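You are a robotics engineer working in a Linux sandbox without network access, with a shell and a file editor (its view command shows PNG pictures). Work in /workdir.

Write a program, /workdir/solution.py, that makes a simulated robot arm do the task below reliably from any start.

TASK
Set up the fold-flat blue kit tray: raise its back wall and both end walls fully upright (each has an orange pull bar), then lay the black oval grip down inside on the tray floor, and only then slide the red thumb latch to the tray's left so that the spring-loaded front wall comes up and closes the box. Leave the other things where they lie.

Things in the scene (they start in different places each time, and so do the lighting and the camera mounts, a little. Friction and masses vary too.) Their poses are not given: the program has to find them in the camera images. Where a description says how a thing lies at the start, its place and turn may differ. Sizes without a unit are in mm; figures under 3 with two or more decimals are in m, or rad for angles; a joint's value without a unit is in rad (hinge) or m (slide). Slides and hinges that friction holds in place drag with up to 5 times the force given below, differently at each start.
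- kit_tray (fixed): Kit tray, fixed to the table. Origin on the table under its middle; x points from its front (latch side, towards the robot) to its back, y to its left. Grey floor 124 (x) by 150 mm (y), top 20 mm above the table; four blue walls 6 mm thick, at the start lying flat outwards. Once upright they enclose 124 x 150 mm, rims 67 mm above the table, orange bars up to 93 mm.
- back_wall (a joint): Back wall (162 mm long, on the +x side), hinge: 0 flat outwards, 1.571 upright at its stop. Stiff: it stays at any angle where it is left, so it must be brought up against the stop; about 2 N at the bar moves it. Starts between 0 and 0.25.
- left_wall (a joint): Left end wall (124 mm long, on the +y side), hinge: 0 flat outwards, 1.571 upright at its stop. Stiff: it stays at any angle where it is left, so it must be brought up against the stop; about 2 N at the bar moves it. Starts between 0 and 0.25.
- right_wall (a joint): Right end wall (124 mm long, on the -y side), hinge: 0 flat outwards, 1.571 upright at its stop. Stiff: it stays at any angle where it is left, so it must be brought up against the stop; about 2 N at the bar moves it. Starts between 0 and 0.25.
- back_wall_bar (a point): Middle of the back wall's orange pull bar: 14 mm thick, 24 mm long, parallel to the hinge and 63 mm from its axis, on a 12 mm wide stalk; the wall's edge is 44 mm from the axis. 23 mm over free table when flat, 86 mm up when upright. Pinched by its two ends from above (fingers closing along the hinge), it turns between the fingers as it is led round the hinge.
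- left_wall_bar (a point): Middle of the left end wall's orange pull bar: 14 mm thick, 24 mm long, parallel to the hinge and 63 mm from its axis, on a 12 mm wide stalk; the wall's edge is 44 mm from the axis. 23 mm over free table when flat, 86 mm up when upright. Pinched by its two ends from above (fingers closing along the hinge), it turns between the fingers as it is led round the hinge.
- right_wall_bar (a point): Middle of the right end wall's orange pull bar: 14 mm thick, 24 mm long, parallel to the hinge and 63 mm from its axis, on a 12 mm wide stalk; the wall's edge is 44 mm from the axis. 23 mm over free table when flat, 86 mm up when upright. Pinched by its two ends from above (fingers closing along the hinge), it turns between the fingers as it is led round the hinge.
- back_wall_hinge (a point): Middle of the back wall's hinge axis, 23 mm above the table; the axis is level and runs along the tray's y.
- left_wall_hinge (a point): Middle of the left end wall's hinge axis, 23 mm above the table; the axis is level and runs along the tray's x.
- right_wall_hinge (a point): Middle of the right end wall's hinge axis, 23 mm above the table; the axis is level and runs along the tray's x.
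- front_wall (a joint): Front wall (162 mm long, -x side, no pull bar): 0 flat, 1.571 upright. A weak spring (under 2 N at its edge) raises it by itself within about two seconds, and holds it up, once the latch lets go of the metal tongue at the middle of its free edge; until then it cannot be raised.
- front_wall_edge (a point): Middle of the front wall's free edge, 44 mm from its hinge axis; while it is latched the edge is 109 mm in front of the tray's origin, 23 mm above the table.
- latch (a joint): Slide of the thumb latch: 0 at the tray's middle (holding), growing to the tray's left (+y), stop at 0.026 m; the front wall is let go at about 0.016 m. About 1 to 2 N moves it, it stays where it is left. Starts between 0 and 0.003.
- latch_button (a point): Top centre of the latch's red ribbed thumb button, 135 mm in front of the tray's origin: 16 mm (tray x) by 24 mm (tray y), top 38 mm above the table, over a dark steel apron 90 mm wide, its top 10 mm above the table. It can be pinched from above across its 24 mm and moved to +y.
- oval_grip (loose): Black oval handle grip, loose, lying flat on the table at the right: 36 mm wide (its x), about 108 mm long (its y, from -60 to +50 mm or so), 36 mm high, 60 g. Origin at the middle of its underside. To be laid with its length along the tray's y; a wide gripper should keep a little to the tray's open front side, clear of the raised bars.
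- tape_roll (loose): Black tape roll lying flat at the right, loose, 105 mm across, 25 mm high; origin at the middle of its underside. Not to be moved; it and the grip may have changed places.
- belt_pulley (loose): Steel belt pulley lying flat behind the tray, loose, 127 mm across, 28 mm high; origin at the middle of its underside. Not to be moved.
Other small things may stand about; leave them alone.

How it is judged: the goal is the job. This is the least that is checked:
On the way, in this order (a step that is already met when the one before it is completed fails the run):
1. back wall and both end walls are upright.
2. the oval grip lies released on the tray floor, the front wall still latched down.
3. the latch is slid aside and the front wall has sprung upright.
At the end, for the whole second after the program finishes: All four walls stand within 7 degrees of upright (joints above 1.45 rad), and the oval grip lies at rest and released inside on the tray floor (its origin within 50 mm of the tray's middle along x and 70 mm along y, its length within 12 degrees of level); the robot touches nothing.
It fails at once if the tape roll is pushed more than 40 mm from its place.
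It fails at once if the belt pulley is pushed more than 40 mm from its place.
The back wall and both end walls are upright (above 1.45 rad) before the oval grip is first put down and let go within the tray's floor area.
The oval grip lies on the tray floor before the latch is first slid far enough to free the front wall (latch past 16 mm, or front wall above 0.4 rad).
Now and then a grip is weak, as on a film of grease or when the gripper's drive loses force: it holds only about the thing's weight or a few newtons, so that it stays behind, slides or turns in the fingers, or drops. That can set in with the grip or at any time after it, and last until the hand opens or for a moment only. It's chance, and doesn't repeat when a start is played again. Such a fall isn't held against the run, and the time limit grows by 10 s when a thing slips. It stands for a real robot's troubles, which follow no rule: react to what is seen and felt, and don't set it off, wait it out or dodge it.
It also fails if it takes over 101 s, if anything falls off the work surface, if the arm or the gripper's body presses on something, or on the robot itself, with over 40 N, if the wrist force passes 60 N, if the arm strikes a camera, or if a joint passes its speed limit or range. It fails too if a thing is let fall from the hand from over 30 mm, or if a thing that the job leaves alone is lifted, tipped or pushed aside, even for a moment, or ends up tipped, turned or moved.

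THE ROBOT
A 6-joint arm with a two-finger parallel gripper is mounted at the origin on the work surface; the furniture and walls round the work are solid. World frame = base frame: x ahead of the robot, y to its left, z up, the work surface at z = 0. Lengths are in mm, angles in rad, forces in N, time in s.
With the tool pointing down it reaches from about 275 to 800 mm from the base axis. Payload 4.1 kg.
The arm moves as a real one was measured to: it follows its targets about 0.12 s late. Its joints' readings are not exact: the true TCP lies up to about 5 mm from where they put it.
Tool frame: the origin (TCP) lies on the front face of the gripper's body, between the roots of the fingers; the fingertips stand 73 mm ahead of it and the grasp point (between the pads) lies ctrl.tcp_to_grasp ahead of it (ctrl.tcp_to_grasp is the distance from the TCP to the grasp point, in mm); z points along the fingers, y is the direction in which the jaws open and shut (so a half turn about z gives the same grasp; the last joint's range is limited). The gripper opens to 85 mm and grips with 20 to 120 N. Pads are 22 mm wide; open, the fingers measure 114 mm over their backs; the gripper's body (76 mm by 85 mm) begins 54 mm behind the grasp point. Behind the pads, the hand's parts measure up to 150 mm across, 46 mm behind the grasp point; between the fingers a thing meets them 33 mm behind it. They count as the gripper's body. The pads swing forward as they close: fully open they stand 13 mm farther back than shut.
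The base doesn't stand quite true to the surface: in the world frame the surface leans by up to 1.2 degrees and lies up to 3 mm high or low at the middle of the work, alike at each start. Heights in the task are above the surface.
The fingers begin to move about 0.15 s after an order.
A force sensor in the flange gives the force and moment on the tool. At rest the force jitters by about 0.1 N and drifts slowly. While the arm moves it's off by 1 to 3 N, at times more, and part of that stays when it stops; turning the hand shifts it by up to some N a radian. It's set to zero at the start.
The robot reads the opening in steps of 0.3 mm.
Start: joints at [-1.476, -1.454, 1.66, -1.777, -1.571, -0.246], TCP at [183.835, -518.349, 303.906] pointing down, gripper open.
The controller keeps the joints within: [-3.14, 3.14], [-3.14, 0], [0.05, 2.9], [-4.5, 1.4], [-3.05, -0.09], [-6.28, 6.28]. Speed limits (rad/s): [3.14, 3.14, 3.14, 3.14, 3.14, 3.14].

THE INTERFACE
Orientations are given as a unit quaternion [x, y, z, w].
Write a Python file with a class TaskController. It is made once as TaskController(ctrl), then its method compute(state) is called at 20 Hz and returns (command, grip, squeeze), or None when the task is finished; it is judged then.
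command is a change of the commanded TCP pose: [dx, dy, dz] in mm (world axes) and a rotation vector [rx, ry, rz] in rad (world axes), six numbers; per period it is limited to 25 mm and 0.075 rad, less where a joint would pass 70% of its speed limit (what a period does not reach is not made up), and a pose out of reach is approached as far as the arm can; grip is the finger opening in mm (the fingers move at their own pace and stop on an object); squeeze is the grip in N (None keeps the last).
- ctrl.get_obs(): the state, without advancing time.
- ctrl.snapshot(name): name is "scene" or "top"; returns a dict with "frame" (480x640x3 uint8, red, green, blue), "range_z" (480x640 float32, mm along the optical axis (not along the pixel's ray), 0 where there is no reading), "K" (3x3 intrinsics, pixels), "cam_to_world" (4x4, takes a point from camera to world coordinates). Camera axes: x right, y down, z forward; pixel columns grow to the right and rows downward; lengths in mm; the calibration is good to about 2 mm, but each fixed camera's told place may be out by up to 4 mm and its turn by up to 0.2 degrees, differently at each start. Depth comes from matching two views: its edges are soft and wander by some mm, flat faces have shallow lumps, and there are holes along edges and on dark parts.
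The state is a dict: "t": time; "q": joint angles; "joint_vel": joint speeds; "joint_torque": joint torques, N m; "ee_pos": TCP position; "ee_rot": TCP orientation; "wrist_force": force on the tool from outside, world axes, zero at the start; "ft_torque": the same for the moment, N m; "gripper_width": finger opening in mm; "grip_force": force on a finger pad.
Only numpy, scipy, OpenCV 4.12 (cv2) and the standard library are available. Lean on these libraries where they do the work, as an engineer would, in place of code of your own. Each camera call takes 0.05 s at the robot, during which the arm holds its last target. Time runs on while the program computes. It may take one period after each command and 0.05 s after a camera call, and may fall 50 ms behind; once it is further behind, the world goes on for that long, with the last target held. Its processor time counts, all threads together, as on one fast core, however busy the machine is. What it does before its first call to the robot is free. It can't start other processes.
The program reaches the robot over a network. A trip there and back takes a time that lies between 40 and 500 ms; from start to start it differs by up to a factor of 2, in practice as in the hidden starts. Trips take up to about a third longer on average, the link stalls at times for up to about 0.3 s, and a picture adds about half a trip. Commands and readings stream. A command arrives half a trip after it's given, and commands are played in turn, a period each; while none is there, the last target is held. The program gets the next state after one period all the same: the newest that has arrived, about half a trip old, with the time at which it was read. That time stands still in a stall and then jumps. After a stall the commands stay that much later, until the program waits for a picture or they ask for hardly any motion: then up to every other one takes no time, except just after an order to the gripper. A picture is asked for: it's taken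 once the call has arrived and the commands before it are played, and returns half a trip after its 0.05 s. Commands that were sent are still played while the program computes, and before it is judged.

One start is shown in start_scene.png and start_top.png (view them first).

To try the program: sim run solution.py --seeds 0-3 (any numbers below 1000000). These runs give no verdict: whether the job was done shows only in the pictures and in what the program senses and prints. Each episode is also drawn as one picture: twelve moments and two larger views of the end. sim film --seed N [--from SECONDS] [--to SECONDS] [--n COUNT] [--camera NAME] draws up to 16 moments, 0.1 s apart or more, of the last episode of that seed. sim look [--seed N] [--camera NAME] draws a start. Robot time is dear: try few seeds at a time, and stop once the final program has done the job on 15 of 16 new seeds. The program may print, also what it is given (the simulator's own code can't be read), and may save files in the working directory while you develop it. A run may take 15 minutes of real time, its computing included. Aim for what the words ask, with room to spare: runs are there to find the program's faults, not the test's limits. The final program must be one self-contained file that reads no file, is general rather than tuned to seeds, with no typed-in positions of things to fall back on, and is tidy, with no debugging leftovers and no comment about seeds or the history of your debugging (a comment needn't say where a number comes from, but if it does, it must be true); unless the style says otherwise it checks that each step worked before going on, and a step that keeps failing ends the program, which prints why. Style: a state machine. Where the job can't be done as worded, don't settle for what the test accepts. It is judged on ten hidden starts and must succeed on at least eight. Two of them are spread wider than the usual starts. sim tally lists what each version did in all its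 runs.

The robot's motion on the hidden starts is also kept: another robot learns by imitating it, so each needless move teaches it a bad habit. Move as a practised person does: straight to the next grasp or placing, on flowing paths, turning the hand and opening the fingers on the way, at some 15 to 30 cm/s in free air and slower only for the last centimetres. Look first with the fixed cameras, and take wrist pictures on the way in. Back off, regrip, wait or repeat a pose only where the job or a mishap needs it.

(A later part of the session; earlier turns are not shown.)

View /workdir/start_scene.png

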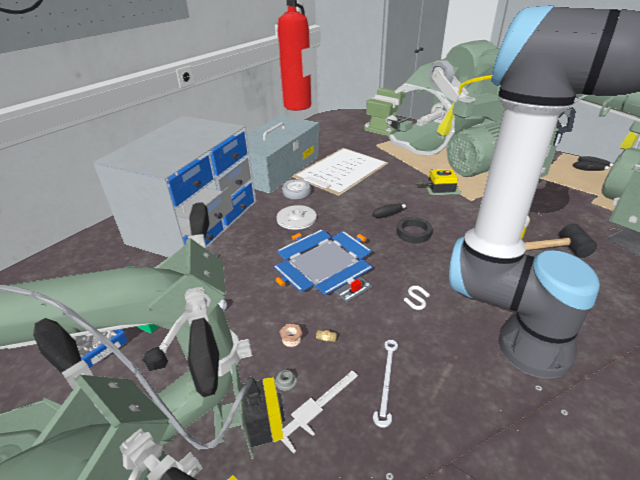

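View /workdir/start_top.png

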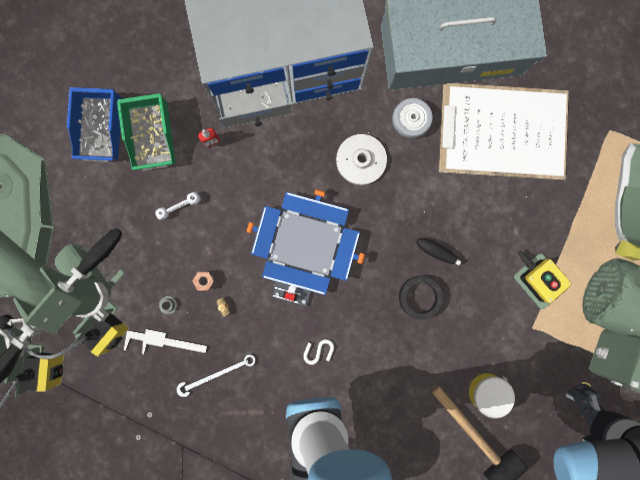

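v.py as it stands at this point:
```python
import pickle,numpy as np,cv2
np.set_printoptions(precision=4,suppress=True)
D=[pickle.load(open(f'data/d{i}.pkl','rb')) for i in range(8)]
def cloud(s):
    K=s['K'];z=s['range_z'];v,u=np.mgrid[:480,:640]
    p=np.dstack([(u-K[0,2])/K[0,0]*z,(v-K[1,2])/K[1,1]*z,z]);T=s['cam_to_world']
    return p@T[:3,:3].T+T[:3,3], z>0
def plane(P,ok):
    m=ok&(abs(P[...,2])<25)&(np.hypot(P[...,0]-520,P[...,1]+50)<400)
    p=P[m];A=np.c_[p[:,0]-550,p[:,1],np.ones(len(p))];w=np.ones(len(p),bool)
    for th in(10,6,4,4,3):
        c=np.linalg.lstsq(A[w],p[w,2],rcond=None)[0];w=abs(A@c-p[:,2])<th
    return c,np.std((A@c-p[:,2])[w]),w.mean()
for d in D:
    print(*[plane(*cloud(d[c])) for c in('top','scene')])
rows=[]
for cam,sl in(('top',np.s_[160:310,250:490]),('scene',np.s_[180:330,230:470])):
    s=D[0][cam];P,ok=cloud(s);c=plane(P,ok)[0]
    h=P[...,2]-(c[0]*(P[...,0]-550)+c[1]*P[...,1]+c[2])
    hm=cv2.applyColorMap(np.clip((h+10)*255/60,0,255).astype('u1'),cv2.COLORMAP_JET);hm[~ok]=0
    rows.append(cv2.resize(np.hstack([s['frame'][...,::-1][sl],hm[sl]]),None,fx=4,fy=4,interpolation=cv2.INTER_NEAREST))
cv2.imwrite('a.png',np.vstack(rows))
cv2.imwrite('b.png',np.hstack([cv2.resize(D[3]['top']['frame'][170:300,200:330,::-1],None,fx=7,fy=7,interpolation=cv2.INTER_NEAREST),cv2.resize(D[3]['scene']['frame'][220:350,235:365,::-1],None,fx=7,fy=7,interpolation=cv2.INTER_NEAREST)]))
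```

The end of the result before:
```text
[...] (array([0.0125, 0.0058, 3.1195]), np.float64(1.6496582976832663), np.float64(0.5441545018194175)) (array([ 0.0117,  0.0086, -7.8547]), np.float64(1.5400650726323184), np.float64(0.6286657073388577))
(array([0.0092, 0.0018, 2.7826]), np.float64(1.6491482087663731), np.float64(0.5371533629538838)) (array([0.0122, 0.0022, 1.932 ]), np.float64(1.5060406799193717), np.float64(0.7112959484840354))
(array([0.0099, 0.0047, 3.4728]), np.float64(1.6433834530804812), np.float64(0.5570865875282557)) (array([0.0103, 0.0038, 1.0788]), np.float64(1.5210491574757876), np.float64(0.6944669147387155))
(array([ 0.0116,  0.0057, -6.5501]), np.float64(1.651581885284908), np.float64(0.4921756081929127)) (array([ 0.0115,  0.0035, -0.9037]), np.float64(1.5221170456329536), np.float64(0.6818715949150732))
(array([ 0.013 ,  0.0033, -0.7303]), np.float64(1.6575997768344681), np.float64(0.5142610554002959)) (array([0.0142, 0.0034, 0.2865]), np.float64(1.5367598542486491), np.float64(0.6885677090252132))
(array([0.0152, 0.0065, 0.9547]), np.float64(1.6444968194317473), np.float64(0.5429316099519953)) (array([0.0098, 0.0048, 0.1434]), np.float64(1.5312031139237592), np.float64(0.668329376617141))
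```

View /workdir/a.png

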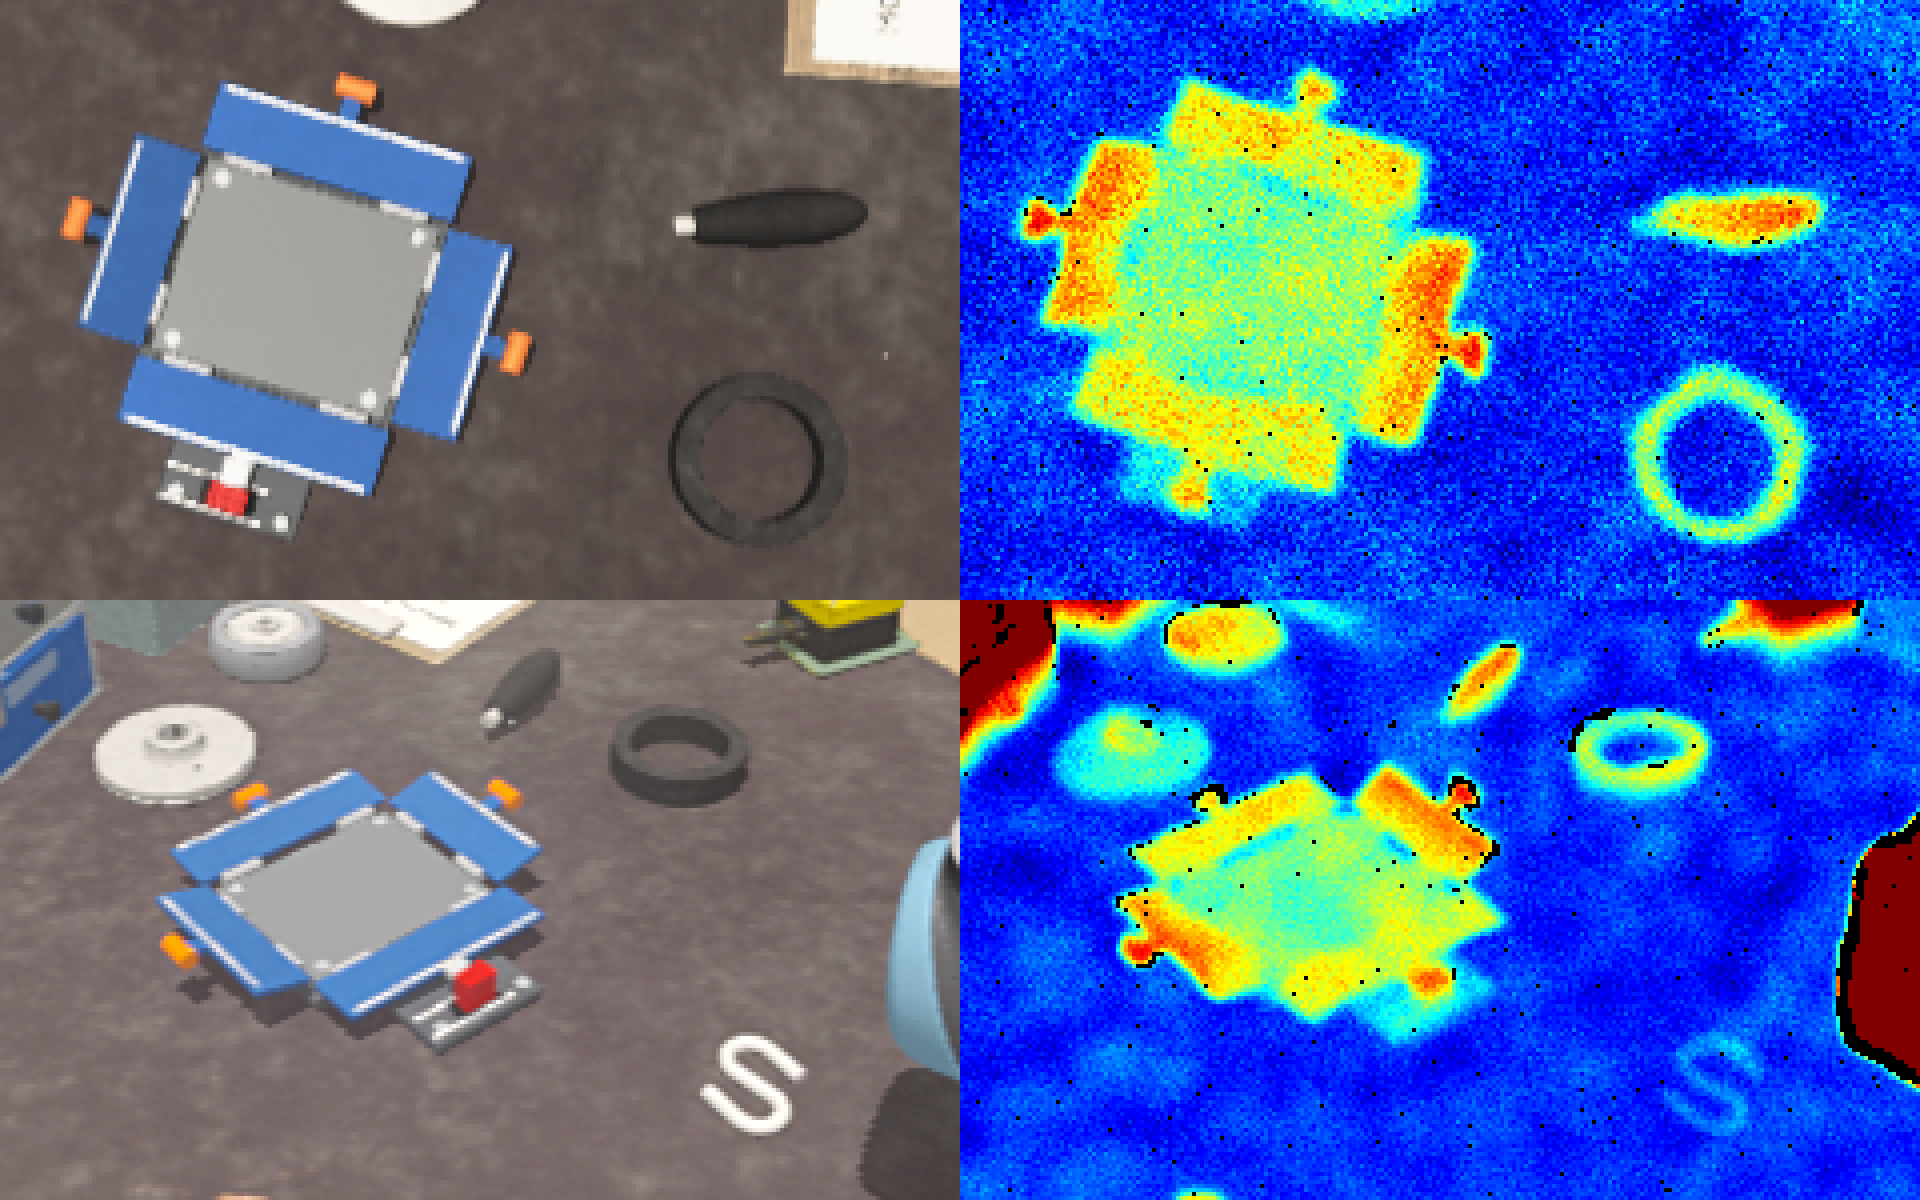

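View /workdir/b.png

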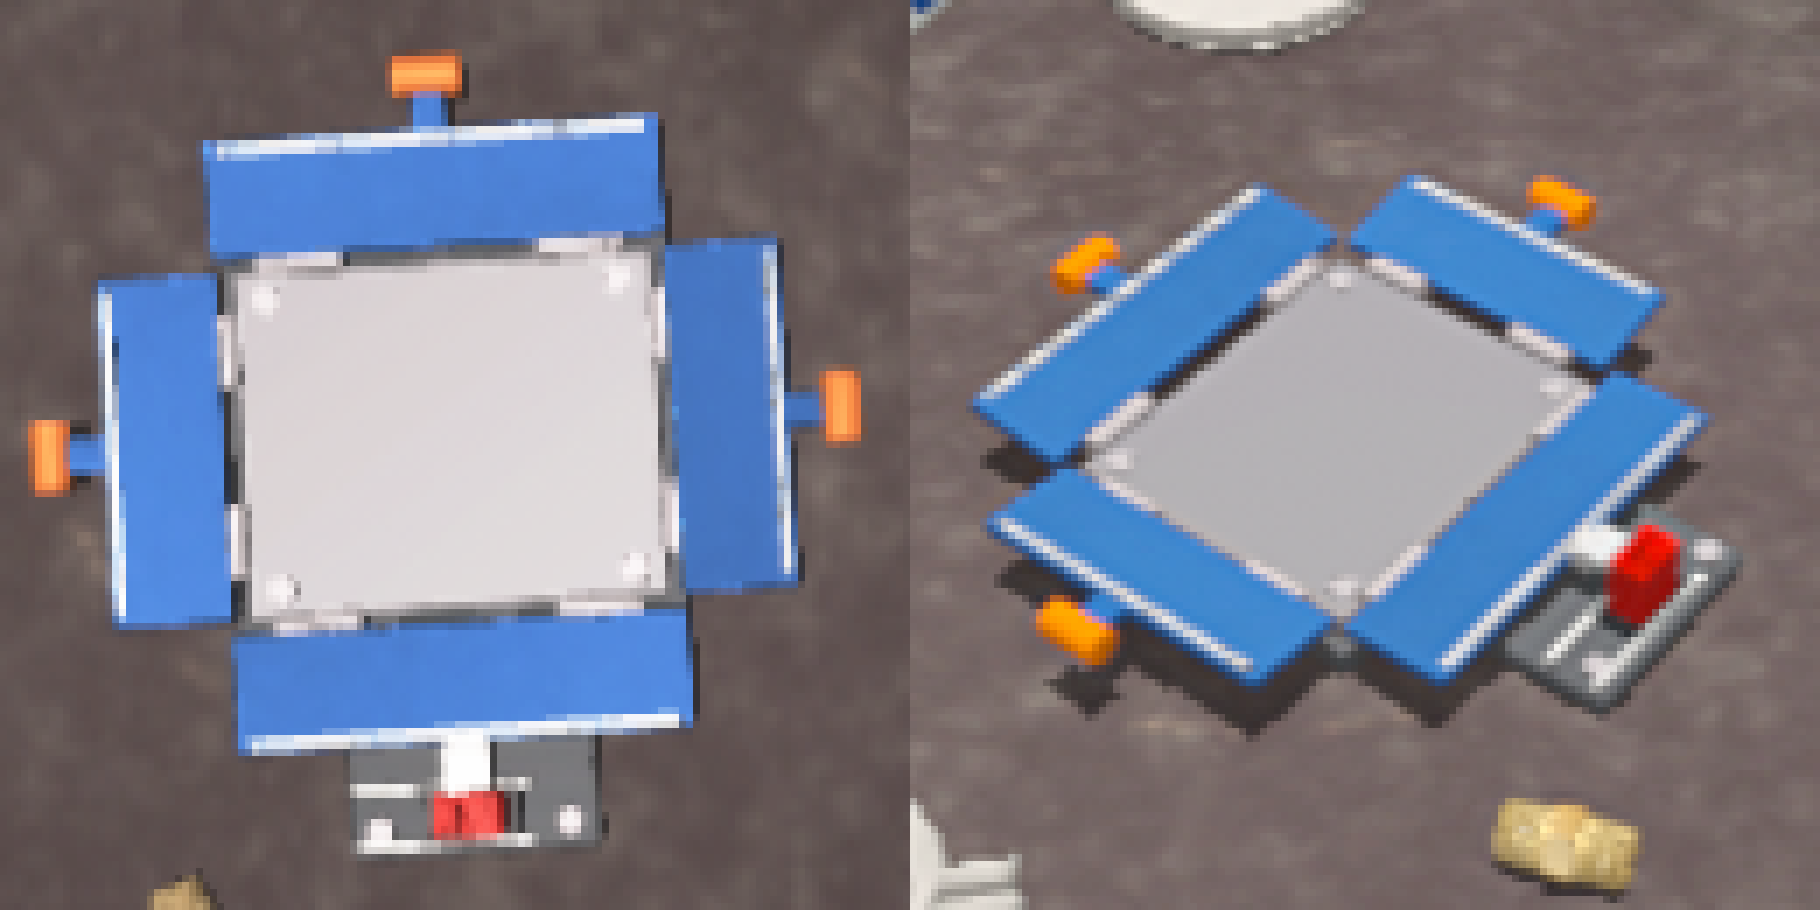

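```bash
cd /workdir; cat > p1.py <<'E'
"""Set up the fold-flat kit tray: raise three walls, lay the oval grip inside, slide the latch.

Units are mm, rad, N and s. The tray frame has its origin on the table under the tray's middle,
x to the tray's back, y to its left and z along the table's normal.
"""
from collections import Counter, namedtuple
from enum import Enum, auto

import cv2
import numpy as np
from scipy import ndimage
from scipy.optimize import least_squares
from scipy.spatial.transform import Rotation

X, Y, Z = np.eye(3)
UPRIGHT = np.pi / 2

# Sizes of the things.
FLOOR_Z = 20.0
FLOOR_HALF = np.array([62.0, 75.0])
HINGE_Z = 23.0
WALL_HEIGHT = 44.0
WALL_THICKNESS = 6.0
BAR_RADIUS = 63.0
BAR_LENGTH = 24.0
BUTTON_TOP = np.array([-135.0, 0.0, 38.0])
BUTTON_MIDDLE = BUTTON_TOP - 11.0 * Z
BUTTON_WIDTH = 24.0
LATCH_TRAVEL = 26.0
GRIP_WIDTH = 36.0


class Wall(namedtuple("Wall", "name outward offset length")):
    """Geometry of one hinged wall in the tray frame."""

    @property
    def hinge(self):
        return self.offset * self.outward + HINGE_Z * Z

    @property
    def axis(self):
        return np.array([-self.outward[1], self.outward[0], 0.0])

    def radial(self, angle):
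        return np.multiply.outer(np.cos(angle), self.outward) + np.multiply.outer(np.sin(angle), Z)

    def tangent(self, angle):
        return self.radial(angle + np.pi / 2)

    def bar(self, angle):
        return self.hinge + BAR_RADIUS * self.radial(angle)


FRONT_WALL = Wall("front wall", -X, 65.0, 162.0)
PULLED_WALLS = (Wall("right wall", -Y, 78.0, 124.0),
                Wall("back wall", X, 65.0, 162.0),
                Wall("left wall", Y, 78.0, 124.0))


class Frame(namedtuple("Frame", "rot origin")):
    """A rigid frame given in world coordinates."""

    def to_world(self, points):
        return points @ self.rot.T + self.origin

    def from_world(self, points):
        return (points - self.origin) @ self.rot

    def moved(self, x, y, yaw=0.0):
        turn = Rotation.from_rotvec(yaw * Z).as_matrix()
        return Frame(self.rot @ turn, self.to_world(np.array([x, y, 0.0])))


def heading(vector):
    return np.arctan2(vector[1], vector[0])


# ---------------------------------------------------------------------------------- perception

class View:
    """One colour and depth picture. `error` is how far off this camera sees things, world axes."""

    def __init__(self, shot, error=0.0):
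        self.rgb, self.depth, self.K = shot["frame"], shot["range_z"], np.asarray(shot["K"])
        pose = np.asarray(shot["cam_to_world"])
        self.camera = Frame(pose[:3, :3], pose[:3, 3] - error)
        hue, sat, self.value = cv2.split(cv2.cvtColor(self.rgb, cv2.COLOR_RGB2HSV))
        self.blue = (hue > 98) & (hue < 122) & (sat > 105) & (self.value > 55)
        self.orange = (hue > 6) & (hue < 23) & (sat > 120) & (self.value > 105)
        self.red = ((hue < 6) | (hue > 172)) & (sat > 135) & (self.value > 75)

    def rays(self, pixels):
        flat = (pixels - self.K[:2, 2]) / np.diag(self.K)[:2]
        return flat @ self.camera.rot[:, :2].T + self.camera.rot[:, 2]

    def project(self, points):
        local = self.camera.from_world(points)
        return local[..., :2] / local[..., 2:] * np.diag(self.K)[:2] + self.K[:2, 2]

    def points(self, mask):
        """World points of the masked pixels that have a depth reading."""
        rows, cols = np.nonzero(mask & (self.depth > 0))
        return self.camera.origin + self.rays(np.c_[cols, rows]) * self.depth[rows, cols, None]

    def at_height(self, pixels, frame, height):
        """Where the pixels' rays meet a level plane, in `frame`."""
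        eye, rays = frame.from_world(self.camera.origin), self.rays(pixels) @ frame.rot
        return eye + rays * (height - eye[2]) / rays[..., 2:]

    def heights(self, frame):
        """Image of heights in `frame`; small holes are filled and large ones read as zero."""
        depth = np.where(self.depth > 0, self.depth, cv2.dilate(self.depth, np.ones((5, 5))))
        up = frame.rot[:, 2] @ self.camera.rot
        rows, cols = np.ogrid[:depth.shape[0], :depth.shape[1]]
        slope = (up[0] * (cols - self.K[0, 2]) / self.K[0, 0]
                 + up[1] * (rows - self.K[1, 2]) / self.K[1, 1] + up[2])
        height = np.where(depth > 0, frame.from_world(self.camera.origin)[2] + slope * depth, 0.0)
        return cv2.medianBlur(height.astype(np.float32), 3)


def disc(size):
    return cv2.getStructuringElement(cv2.MORPH_ELLIPSE, (size, size))


def blobs(mask, min_area=10, max_area=260):
    """Centres (column, row) of the small patches in a mask."""
    _, _, stats, centres = cv2.connectedComponentsWithStats(mask.astype(np.uint8))
    area = stats[:, cv2.CC_STAT_AREA]
    return centres[(area >= min_area) & (area <= max_area)]


def nearest(candidates, point):
    """The candidate closest to the point, and its distance."""
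    if len(candidates) == 0:
        return None, np.inf
    distance = np.linalg.norm(candidates - point, axis=1)
    return candidates[distance.argmin()], distance.min()


def find_table(views):
    """Frame on the work surface, from a robust plane fit within the arm's reach."""
    clouds = []
    for view in views:
        sparse = np.zeros(view.depth.shape, bool)
        sparse[::5, ::5] = True
        clouds.append(view.points(sparse))
    cloud = np.vstack(clouds)
    reach = np.hypot(cloud[:, 0], cloud[:, 1])
    cloud = cloud[(abs(cloud[:, 2]) < 22) & (reach > 275) & (reach < 800) & (cloud[:, 0] > 200)]
    middle = cloud[:, :2].mean(axis=0)
    terms = np.c_[cloud[:, :2] - middle, np.ones(len(cloud))]
    keep = np.ones(len(cloud), bool)
    for tolerance in (12, 9, 8, 8):
        plane = np.linalg.lstsq(terms[keep], cloud[keep, 2], rcond=None)[0]
        keep = abs(terms @ plane - cloud[:, 2]) < tolerance
    # The surface is known to lie within 3 mm of z = 0, which is better than the cameras measure it.
    level = np.clip(0.3 * plane[2], -3.0, 3.0)
    return Frame(Rotation.from_rotvec([plane[1], -plane[0], 0.0]).as_matrix(), np.r_[middle, level])


def guess_tray(top, table):
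    """Rough (x, y, yaw) on the table: the red patch with three orange ones rightly placed round it."""
    bars = top.at_height(blobs(top.orange), table, 30.0)
    model = np.array([wall.bar(0.1) for wall in PULLED_WALLS])
    best, best_miss = None, 36.0
    for button in top.at_height(blobs(top.red), table, BUTTON_MIDDLE[2]):
        for back_bar in bars:
            span = back_bar - button
            if abs(np.linalg.norm(span) - (model[1, 0] - BUTTON_TOP[0])) > 20:
                continue
            middle = button - BUTTON_TOP[0] * span / np.linalg.norm(span)
            pose = np.r_[middle[:2], heading(span)]
            expected = table.from_world(table.moved(*pose).to_world(model))
            miss = sum(nearest(bars, point)[1] for point in expected)
            if miss < best_miss:
                best, best_miss = pose, miss
    return best


def wall_ends(wall, angle):
    """Points along a wall's two short edges, on its inner and its outer face: shape (2, n, 3)."""
    edge = wall.hinge + np.outer(np.linspace(10, 34, 7), wall.radial(angle))
    half = wall.length / 2 * wall.axis
    edges, skin = np.vstack([edge - half, edge + half]), WALL_THICKNESS / 2 * wall.tangent(angle)
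    return np.array([edges + skin, edges - skin])


def fit_tray(views, table, guess):
    """Fit the tray to the blue outlines and the orange bars in both pictures.

    Returns the tray frame, the pulled walls' angles and each camera's error. The cameras'
    disagreement about the tray's place is split evenly between them.
    """
    outlines, bars = [], []
    for view in views:
        blue = view.blue.astype(np.uint8)
        outside, inside = (cv2.distanceTransform(m, cv2.DIST_L2, 5) for m in (1 - blue, blue))
        outlines.append(cv2.GaussianBlur(np.where(view.blue, 0.5 - inside, outside - 0.5), (3, 3), 0))
        patches = blobs(view.orange)
        bars.append([nearest(patches, view.project(table.moved(*guess).to_world(wall.bar(0.12))))
                     for wall in PULLED_WALLS])

    def residuals(params):
        pose, disagreement, angles, bleed = np.split(params, [3, 6, 9])
        ends = np.hstack([wall_ends(w, a) for w, a in zip((*PULLED_WALLS, FRONT_WALL), (*angles, 0.0))])
        out = [[100.0 * disagreement[2]]]
        for i, (view, side) in enumerate(zip(views, (1, -1))):
            tray = table.moved(*(pose + side * disagreement))
            pixels = view.project(tray.to_world(ends))
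            gap = ndimage.map_coordinates(outlines[i], [pixels[..., 1], pixels[..., 0]],
                                          output=float, order=1)
            out.append(0.5 * (gap.max(axis=0) - bleed[i]))  # the outermost face makes the outline
            out += [view.project(tray.to_world(wall.bar(angle))) - seen
                    for wall, angle, (seen, miss) in zip(PULLED_WALLS, angles, bars[i]) if miss < 12]
        return np.concatenate(out)

    fit = least_squares(residuals, np.r_[guess, 0, 0, 0, [0.12] * 3, 0, 0], loss="soft_l1", f_scale=0.5,
                        x_scale=[1, 1, 0.01] * 2 + [0.02] * 3 + [0.3] * 2, ftol=1e-3, max_nfev=25)
    pose, disagreement, angles, _ = np.split(fit.x, [3, 6, 9])
    error = table.rot @ np.r_[disagreement[:2], 0.0]
    #DBG print(fit.x, np.std(fit.fun), fit.nfev)
    return table.moved(*pose), np.maximum(angles, 0.0), (error, -error)


def see_bar_angle(views, tray, wall):
    """A pulled wall's angle from where its orange bar is seen on its arc; None if it is hidden."""
    angles = np.arange(-0.1, UPRIGHT + 0.15, 0.005)
    arc = tray.to_world(wall.bar(angles))
    for view in views:
        track, found = view.project(arc), []
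        for patch in blobs(view.orange, min_area=30):
            miss = np.linalg.norm(track - patch, axis=1)
            found.append((miss.min(), angles[miss.argmin()]))
        if found and min(found)[0] < 2.0:
            return min(found)[1]
    return None


Grip = namedtuple("Grip", "middle axis overhang")


def find_grip(top, tray):
    """The oval grip in the tray frame, or None.

    `middle` is the centre of its black body, `axis` points to the end with the steel stub, and
    `overhang` is how far along the axis the middle of its whole length lies.
    """
    height = top.heights(tray)
    table_value = np.median(top.value[::4, ::4][abs(height[::4, ::4]) < 8])
    dark = (top.value < 0.85 * table_value) & ~top.blue
    raised = (dark & (height > 12) & (height < 110)).astype(np.uint8)
    raised = cv2.morphologyEx(raised, cv2.MORPH_CLOSE, disc(3))
    # Opening removes the tape roll's thin ring, even where it touches the grip.
    count, labels, stats, _ = cv2.connectedComponentsWithStats(cv2.morphologyEx(raised, cv2.MORPH_OPEN, disc(9)))
    best, best_cost = None, 3.0
    for label in range(1, count):
        if not 200 < stats[label, cv2.CC_STAT_AREA] < 1000:
            continue
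        core = labels == label
        crest = np.percentile(height[core], 90)
        edge_value = (np.median(top.value[core]) + table_value) / 2
        body = (cv2.dilate(core.astype(np.uint8), disc(7)) > 0) & (top.value < edge_value) & (height > 5)
        points = top.at_height(np.argwhere(body)[:, ::-1], tray, crest - GRIP_WIDTH / 2)
        middle = points.mean(axis=0)
        spread, axes = np.linalg.eigh(np.cov(points[:, :2].T))
        width, length = 4 * np.sqrt(spread)
        over_tray = np.all(abs(middle[:2]) < FLOOR_HALF + WALL_HEIGHT)
        lift = 0.0 if over_tray else crest - GRIP_WIDTH
        cost = np.linalg.norm([(length - 108) / 12, (width - GRIP_WIDTH) / 5, lift / 8])
        #DBG print('  cand', middle, length, width, crest, cost, edge_value, table_value)
        if cost < best_cost and 250 < np.linalg.norm(tray.to_world(middle)) < 820:
            best, best_cost = (middle, np.r_[axes[:, 1], 0.0]), cost
    if best is None:
        return None
    middle, axis = best
    beyond = np.outer(np.linspace(56, 64, 5), axis)
    pixels = top.project(tray.to_world(middle + np.array([beyond, -beyond])))
    shine = ndimage.map_coordinates(top.value, [pixels[..., 1], pixels[..., 0]], order=1).mean(axis=1)
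    #DBG print('  shine', shine)
    return Grip(middle, axis if shine[0] > shine[1] else -axis, 7.0)
E
cat > t.py <<'E'
import pickle,time,glob
exec(open('p1.py').read().replace('#DBG ',''))
np.set_printoptions(precision=3,suppress=True,linewidth=150)
ims=[]
for i in range(8):
    d=pickle.load(open(f'data/d{i}.pkl','rb'));t=time.process_time()
    V=[View(d['top']),View(d['scene'])];tb=find_table(V);g=guess_tray(V[0],tb)
    tr,an,er=fit_tray(V,tb,g);V=[View(d['top'],er[0]),View(d['scene'],er[1])]
    gr=find_grip(V[0],tr);print(i,time.process_time()-t,tr.origin,tr.rot[:,2],an,gr)
    print([[see_bar_angle([v],tr,w) for w in PULLED_WALLS] for v in V],[v.at_height(nearest(blobs(v.red),v.project(tr.to_world(BUTTON_MIDDLE)))[0],tr,27) for v in V])
    a,b=np.meshgrid(np.arange(-100,100,.5),np.arange(-60,60,.5))
    row=[]
    for v in V:
      P=gr.middle*[1,1,0]+18*Z+a[...,None]*gr.axis+b[...,None]*np.cross(Z,gr.axis)
      px=v.project(tr.to_world(P)).astype('f4');im=cv2.remap(v.rgb,px[...,0],px[...,1],1)
      im[120,::4]=255;im[::4,200]=255;im[::4,100]=255;im[::4,320]=255
      row.append(im)
    ims.append(np.hstack(row))
cv2.imwrite('a.png',np.vstack([np.hstack(ims[k:k+2]) for k in(0,2,4,6)])[...,::-1])
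E
python3 t.py
```

View /workdir/a.png

```text
[142.407 -17.436  -0.291   5.119  -0.673  -0.001   0.212   0.078   0.271   0.046   0.487] 0.09651338556763098 9
  cand [ 127.84  -273.478   17.573] 110.54015023643248 38.11004378658327 35.573166 0.47512750563068484 72.5 90.0
  cand [-233.143  627.546   37.054] 104.80392625007846 31.80568928680124 55.05434 2.5392050215468456 81.5 90.0
  cand [-409.132 -594.621   40.388] 85.8142614025978 51.67364282575397 58.3882 4.59090064111725 59.0 90.0
  shine [232.6 108.6]
0 0.08476410999999984 [585.871   5.1     2.424] [-0.014 -0.     1.   ] [0.212 0.078 0.271] Grip(middle=array([ 127.84 , -273.478,   17.573]), axis=array([-0.364,  0.931,  0.   ]), overhang=7.0)
[[np.float64(0.22500000000000028), np.float64(0.16000000000000023), np.float64(0.22500000000000028)], [np.float64(0.21500000000000027), np.float64(0.07500000000000015), np.float64(0.27000000000000035)]] [array([-135.325,    2.289,   27.   ]), array([-135.196,    2.773,   27.   ])]
[140.935  40.156   0.269  -1.372   0.448  -0.001   0.103   0.2     0.14    0.024   0.296] 0.07425071635891572 10
  cand [ 255.675 -397.988   78.044] 217.6222540020376 41.64632332630565 96.04376 11.876825312333796 81.5 92.0
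  cand [119.501 606.186  29.231] 106.16925620653639 31.53135624663965 47.230835 1.6711772290416669 81.5 92.0
  cand [-165.226 -323.163   12.209] 109.18978500436242 37.07105120330051 30.209377 0.7613430516302305 73.0 92.0
  cand [-382.455 -612.858   85.647] 58.11992393199836 44.44445977577621 103.6469 9.572454723902894 78.5 92.0
  cand [-463.123 -633.228   86.682] 64.59364664880074 58.82886666487395 104.68153 10.374772808550798 77.5 92.0
  cand [-512.511 -600.076   83.254] 65.73206672114635 52.738035649945004 101.253876 9.494502809348413 77.0 92.0
  cand [-695.919 -320.067   35.271] 103.71472838770694 76.41406685287517 53.27106 8.373778765515343 70.5 92.0
  shine [235.2  85.4]
1 0.079857772 [588.838  61.835   0.323] [-0.01  -0.008  1.   ] [0.103 0.2   0.14 ] Grip(middle=array([-165.226, -323.163,   12.209]), axis=array([0.625, 0.78 , 0.   ]), overhang=7.0)
[[np.float64(0.11000000000000018), np.float64(0.17000000000000023), np.float64(0.15500000000000022)], [np.float64(0.10500000000000018), np.float64(0.20000000000000026), np.float64(0.1400000000000002)]] [array([-135.161,    0.782,   27.   ]), array([-135.21 ,    3.194,   27.   ])]
[ 98.69  131.264  -0.244   4.267  -3.463  -0.002   0.149   0.233   0.141   0.04    0.473] 0.08513356480098584 10
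  cand [ 485.269 -315.728   76.536] 246.3312075691109 41.82456287482488 94.53644 13.703353159086765 78.0 94.0
  cand [ 162.58  -362.742   15.012] 114.46122906800883 41.07809780149964 33.012005 1.2086761150789218 74.5 94.0
  cand [-120.442  513.091   36.282] 83.68823877400978 31.282441491122373 54.282448 3.196471979177422 74.0 94.0
  cand [-385.397 -692.077   40.717] 115.33749528239626 73.75479047520886 58.71706 8.090386997173079 61.5 94.0
  shine [140.2  88.6]
2 0.07102695600000009 [546.327 148.55    1.727] [-0.018 -0.     1.   ] [0.149 0.233 0.141] Grip(middle=array([ 162.58 , -362.742,   15.012]), axis=array([-0.836, -0.549,  0.   ]), overhang=7.0)
[[np.float64(0.16500000000000023), np.float64(0.19500000000000026), np.float64(0.22500000000000028)], [np.float64(0.15500000000000022), np.float64(0.2400000000000003), np.float64(0.1350000000000002)]] [array([-135.638,    1.103,   27.   ]), array([-134.552,    0.979,   27.   ])]
[129.854 133.087   0.051  -1.132  -2.029   0.002   0.213   0.172   0.13    0.081   0.158] 0.1318567242885535 8
  cand [ 349.546 -458.169   77.932] 123.75605181816147 40.37715628157639 95.93211 7.655922238488555 84.5 92.0
  cand [ -11.642 -384.076   15.899] 114.54548029556258 39.26017406563147 33.89851 0.8897620282474737 73.5 92.0
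  cand [ -1.566 528.334  33.933] 94.14618253172182 30.74054614869615 51.933273 2.5310107759348965 79.5 92.0
  cand [-301.058 -805.086   87.139] 62.04241148822447 51.40958752687087 105.13914 9.94266153695502 79.0 92.0
  cand [-356.74  -781.271   83.041] 60.25913175348857 46.93943862969424 101.040726 9.311978281927416 79.0 92.0
  cand [-591.759 -552.002   39.225] 102.23007119308679 76.41427420796168 57.22501 8.520728620463665 69.5 92.0
  shine [221.2  90.6]
3 0.06867944800000014 [574.124 142.862   1.872] [-0.01  -0.001  1.   ] [0.213 0.172 0.13 ] Grip(middle=array([ -11.642, -384.076,   15.899]), axis=array([-0.86,  0.51,  0.  ]), overhang=7.0)
[[np.float64(0.21000000000000027), np.float64(0.15500000000000022), np.float64(0.19500000000000026)], [np.float64(0.21500000000000027), np.float64(0.17500000000000024), np.float64(0.1300000000000002)]] [array([-134.99,    0.52,   27.  ]), array([-135.889,    1.601,   27.   ])]
[103.138  17.301  -0.252  -2.025   0.488  -0.002   0.248   0.148   0.111   0.111   0.266] 0.07894601626641506 10
  cand [ 168.19  -342.189   16.908] 112.59665305336378 37.574593541924166 34.908463 0.5143160041477342 76.0 97.0
  cand [-67.148 638.031  25.397] 103.47493244727838 25.8259892134067 43.396515 2.2665910888222824 73.0 97.0
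  cand [-160.963  614.672   32.731] 105.38398219274363 32.117619170078164 50.731014 2.0102508138673385 73.0 97.0
  cand [   8.452 -686.492   82.38 ] 59.839099264018714 43.68130484631162 100.38048 9.123089523143342 77.5 97.0
  cand [ -54.028 -743.933   87.695] 65.58085872438053 57.32333518344625 105.69484 10.323735777822286 74.5 97.0
  cand [-112.187 -738.573   83.508] 64.2613468100367 52.38718489212987 101.507645 9.543458743346383 74.0 97.0
  cand [-387.717 -593.187   40.515] 84.7860054081054 55.12690376924706 58.51526 5.128032287563793 62.5 97.0
  shine [221.  99.]
4 0.07414524199999994 [546.577  35.318   1.671] [-0.01  -0.003  1.   ] [0.248 0.148 0.111] Grip(middle=array([ 168.19 , -342.189,   16.908]), axis=array([-0.859,  0.512,  0.   ]), overhang=7.0)
[[np.float64(0.26500000000000035), np.float64(0.11000000000000018), np.float64(0.20500000000000027)], [np.float64(0.25000000000000033), np.float64(0.15000000000000022), np.float64(0.11000000000000018)]] [array([-134.668,    1.625,   27.   ]), array([-136.725,    2.681,   27.   ])]
[131.419  83.325  -0.129  -2.951   0.281  -0.002   0.249   0.232   0.045   0.09    0.175] 0.11641563990846032 9
  cand [ 457.979 -506.342   79.589] 125.73147463707726 37.97794982464709 97.58891 7.849109515794806 78.5 101.0
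  cand [ 412.348 -330.318   78.326] 266.07916923014 42.135189907222966 96.32591 15.22837006659342 79.0 101.0
  cand [ -52.831 -765.096   83.667] 162.62319947157087 52.906663702270116 101.66657 9.976474867936723 80.0 101.0
  cand [-104.408 -474.064   10.508] 115.53719345374914 37.31968219787232 28.507591 1.158144775331706 79.0 101.0
  cand [-192.519 -801.481   84.843] 131.45410704519148 66.88866782986199 102.84259 10.573359579294745 73.5 101.0
  cand [-496.186 -610.599   33.424] 105.69232107207596 63.514362938284805 51.423836 5.8340117731891254 75.0 101.0
  shine [104.  241.4]
5 0.06794788399999985 [579.22  102.059   0.163] [-0.009 -0.007  1.   ] [0.249 0.232 0.045] Grip(middle=array([-104.408, -474.064,   10.508]), axis=array([ 1.   , -0.003, -0.   ]), overhang=7.0)
[[np.float64(0.21500000000000027), np.float64(0.1300000000000002), np.float64(0.15500000000000022)], [np.float64(0.25500000000000034), np.float64(0.2350000000000003), np.float64(0.04500000000000012)]] [array([-135.278,    3.232,   27.   ]), array([-136.915,    4.045,   27.   ])]
[108.132 -86.073  -0.075  -2.093  -0.193   0.001   0.228   0.133   0.002   0.021   0.286] 0.11853837185776722 11
  cand [-63.653 735.652  29.729] 101.04669889824018 32.673780376786745 47.72943 1.7111349391796655 74.0 95.0
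  cand [ -91.266 -202.777   15.03 ] 116.52071280175542 39.43110403237228 33.02986 1.0549515481424925 76.5 95.0
  cand [-221.967 -621.356   84.831] 128.6800003044966 59.99865145602372 102.83106 9.78747395378996 76.5 95.0
  cand [-510.409 -414.944   39.694] 98.93555501938629 67.11024678551246 57.694405 6.829227264201619 66.5 95.0
  shine [ 87.2 224.2]
6 0.07298466500000012 [556.513 -65.976   0.473] [-0.011 -0.004  1.   ] [0.228 0.133 0.002] Grip(middle=array([ -91.266, -202.777,   15.03 ]), axis=array([-0.262, -0.965, -0.   ]), overhang=7.0)
[[np.float64(0.21500000000000027), np.float64(0.15000000000000022), np.float64(0.06000000000000014)], [None, None, np.float64(8.326672684688674e-17)]] [array([-135.687,   -0.179,   27.   ]), array([-137.349,    2.813,   27.   ])]
[ 61.955 191.207  -0.162   2.859  -1.352  -0.      0.221   0.131   0.116   0.05    0.421] 0.10304901189818037 9
  cand [-45.894 470.403  30.71 ] 99.9445346560866 31.18332994322308 48.70972 1.975514271251075 72.5 92.0
  cand [  67.78  -392.629   15.039] 115.76885233524084 39.71199468647016 33.039143 1.0522679835829019 72.0 92.0
  cand [  74.108 -855.683   81.507] 81.51374707271313 52.48957578519108 99.50667 8.874968228533925 79.0 92.0
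  cand [   7.858 -845.348   86.286] 58.260309686750546 46.320835651301195 104.28596 9.710846205223836 73.5 92.0
  cand [ -59.254 -898.674   84.46 ] 69.0969460661341 59.777818824149634 102.46034 10.106468568464049 72.0 92.0
  cand [-115.713 -885.641   84.347] 64.63224726864651 49.64323067188023 102.34687 9.449135252541684 72.0 92.0
  cand [-394.752 -711.639   39.306] 105.84249135652786 75.75262840151439 57.306442 8.386678658673494 67.0 92.0
  shine [ 89.  238.2]
7 0.06729619400000009 [513.336 202.549   1.867] [-0.013 -0.006  1.   ] [0.221 0.131 0.116] Grip(middle=array([  67.78 , -392.629,   15.039]), axis=array([ 0.997, -0.082, -0.   ]), overhang=7.0)
[[np.float64(0.21000000000000027), np.float64(0.16000000000000023), np.float64(0.20000000000000026)], [np.float64(0.22000000000000028), np.float64(0.1250000000000002), np.float64(0.11500000000000019)]] [array([-134.969,    1.667,   27.   ]), array([-135.762,    3.651,   27.   ])]
```

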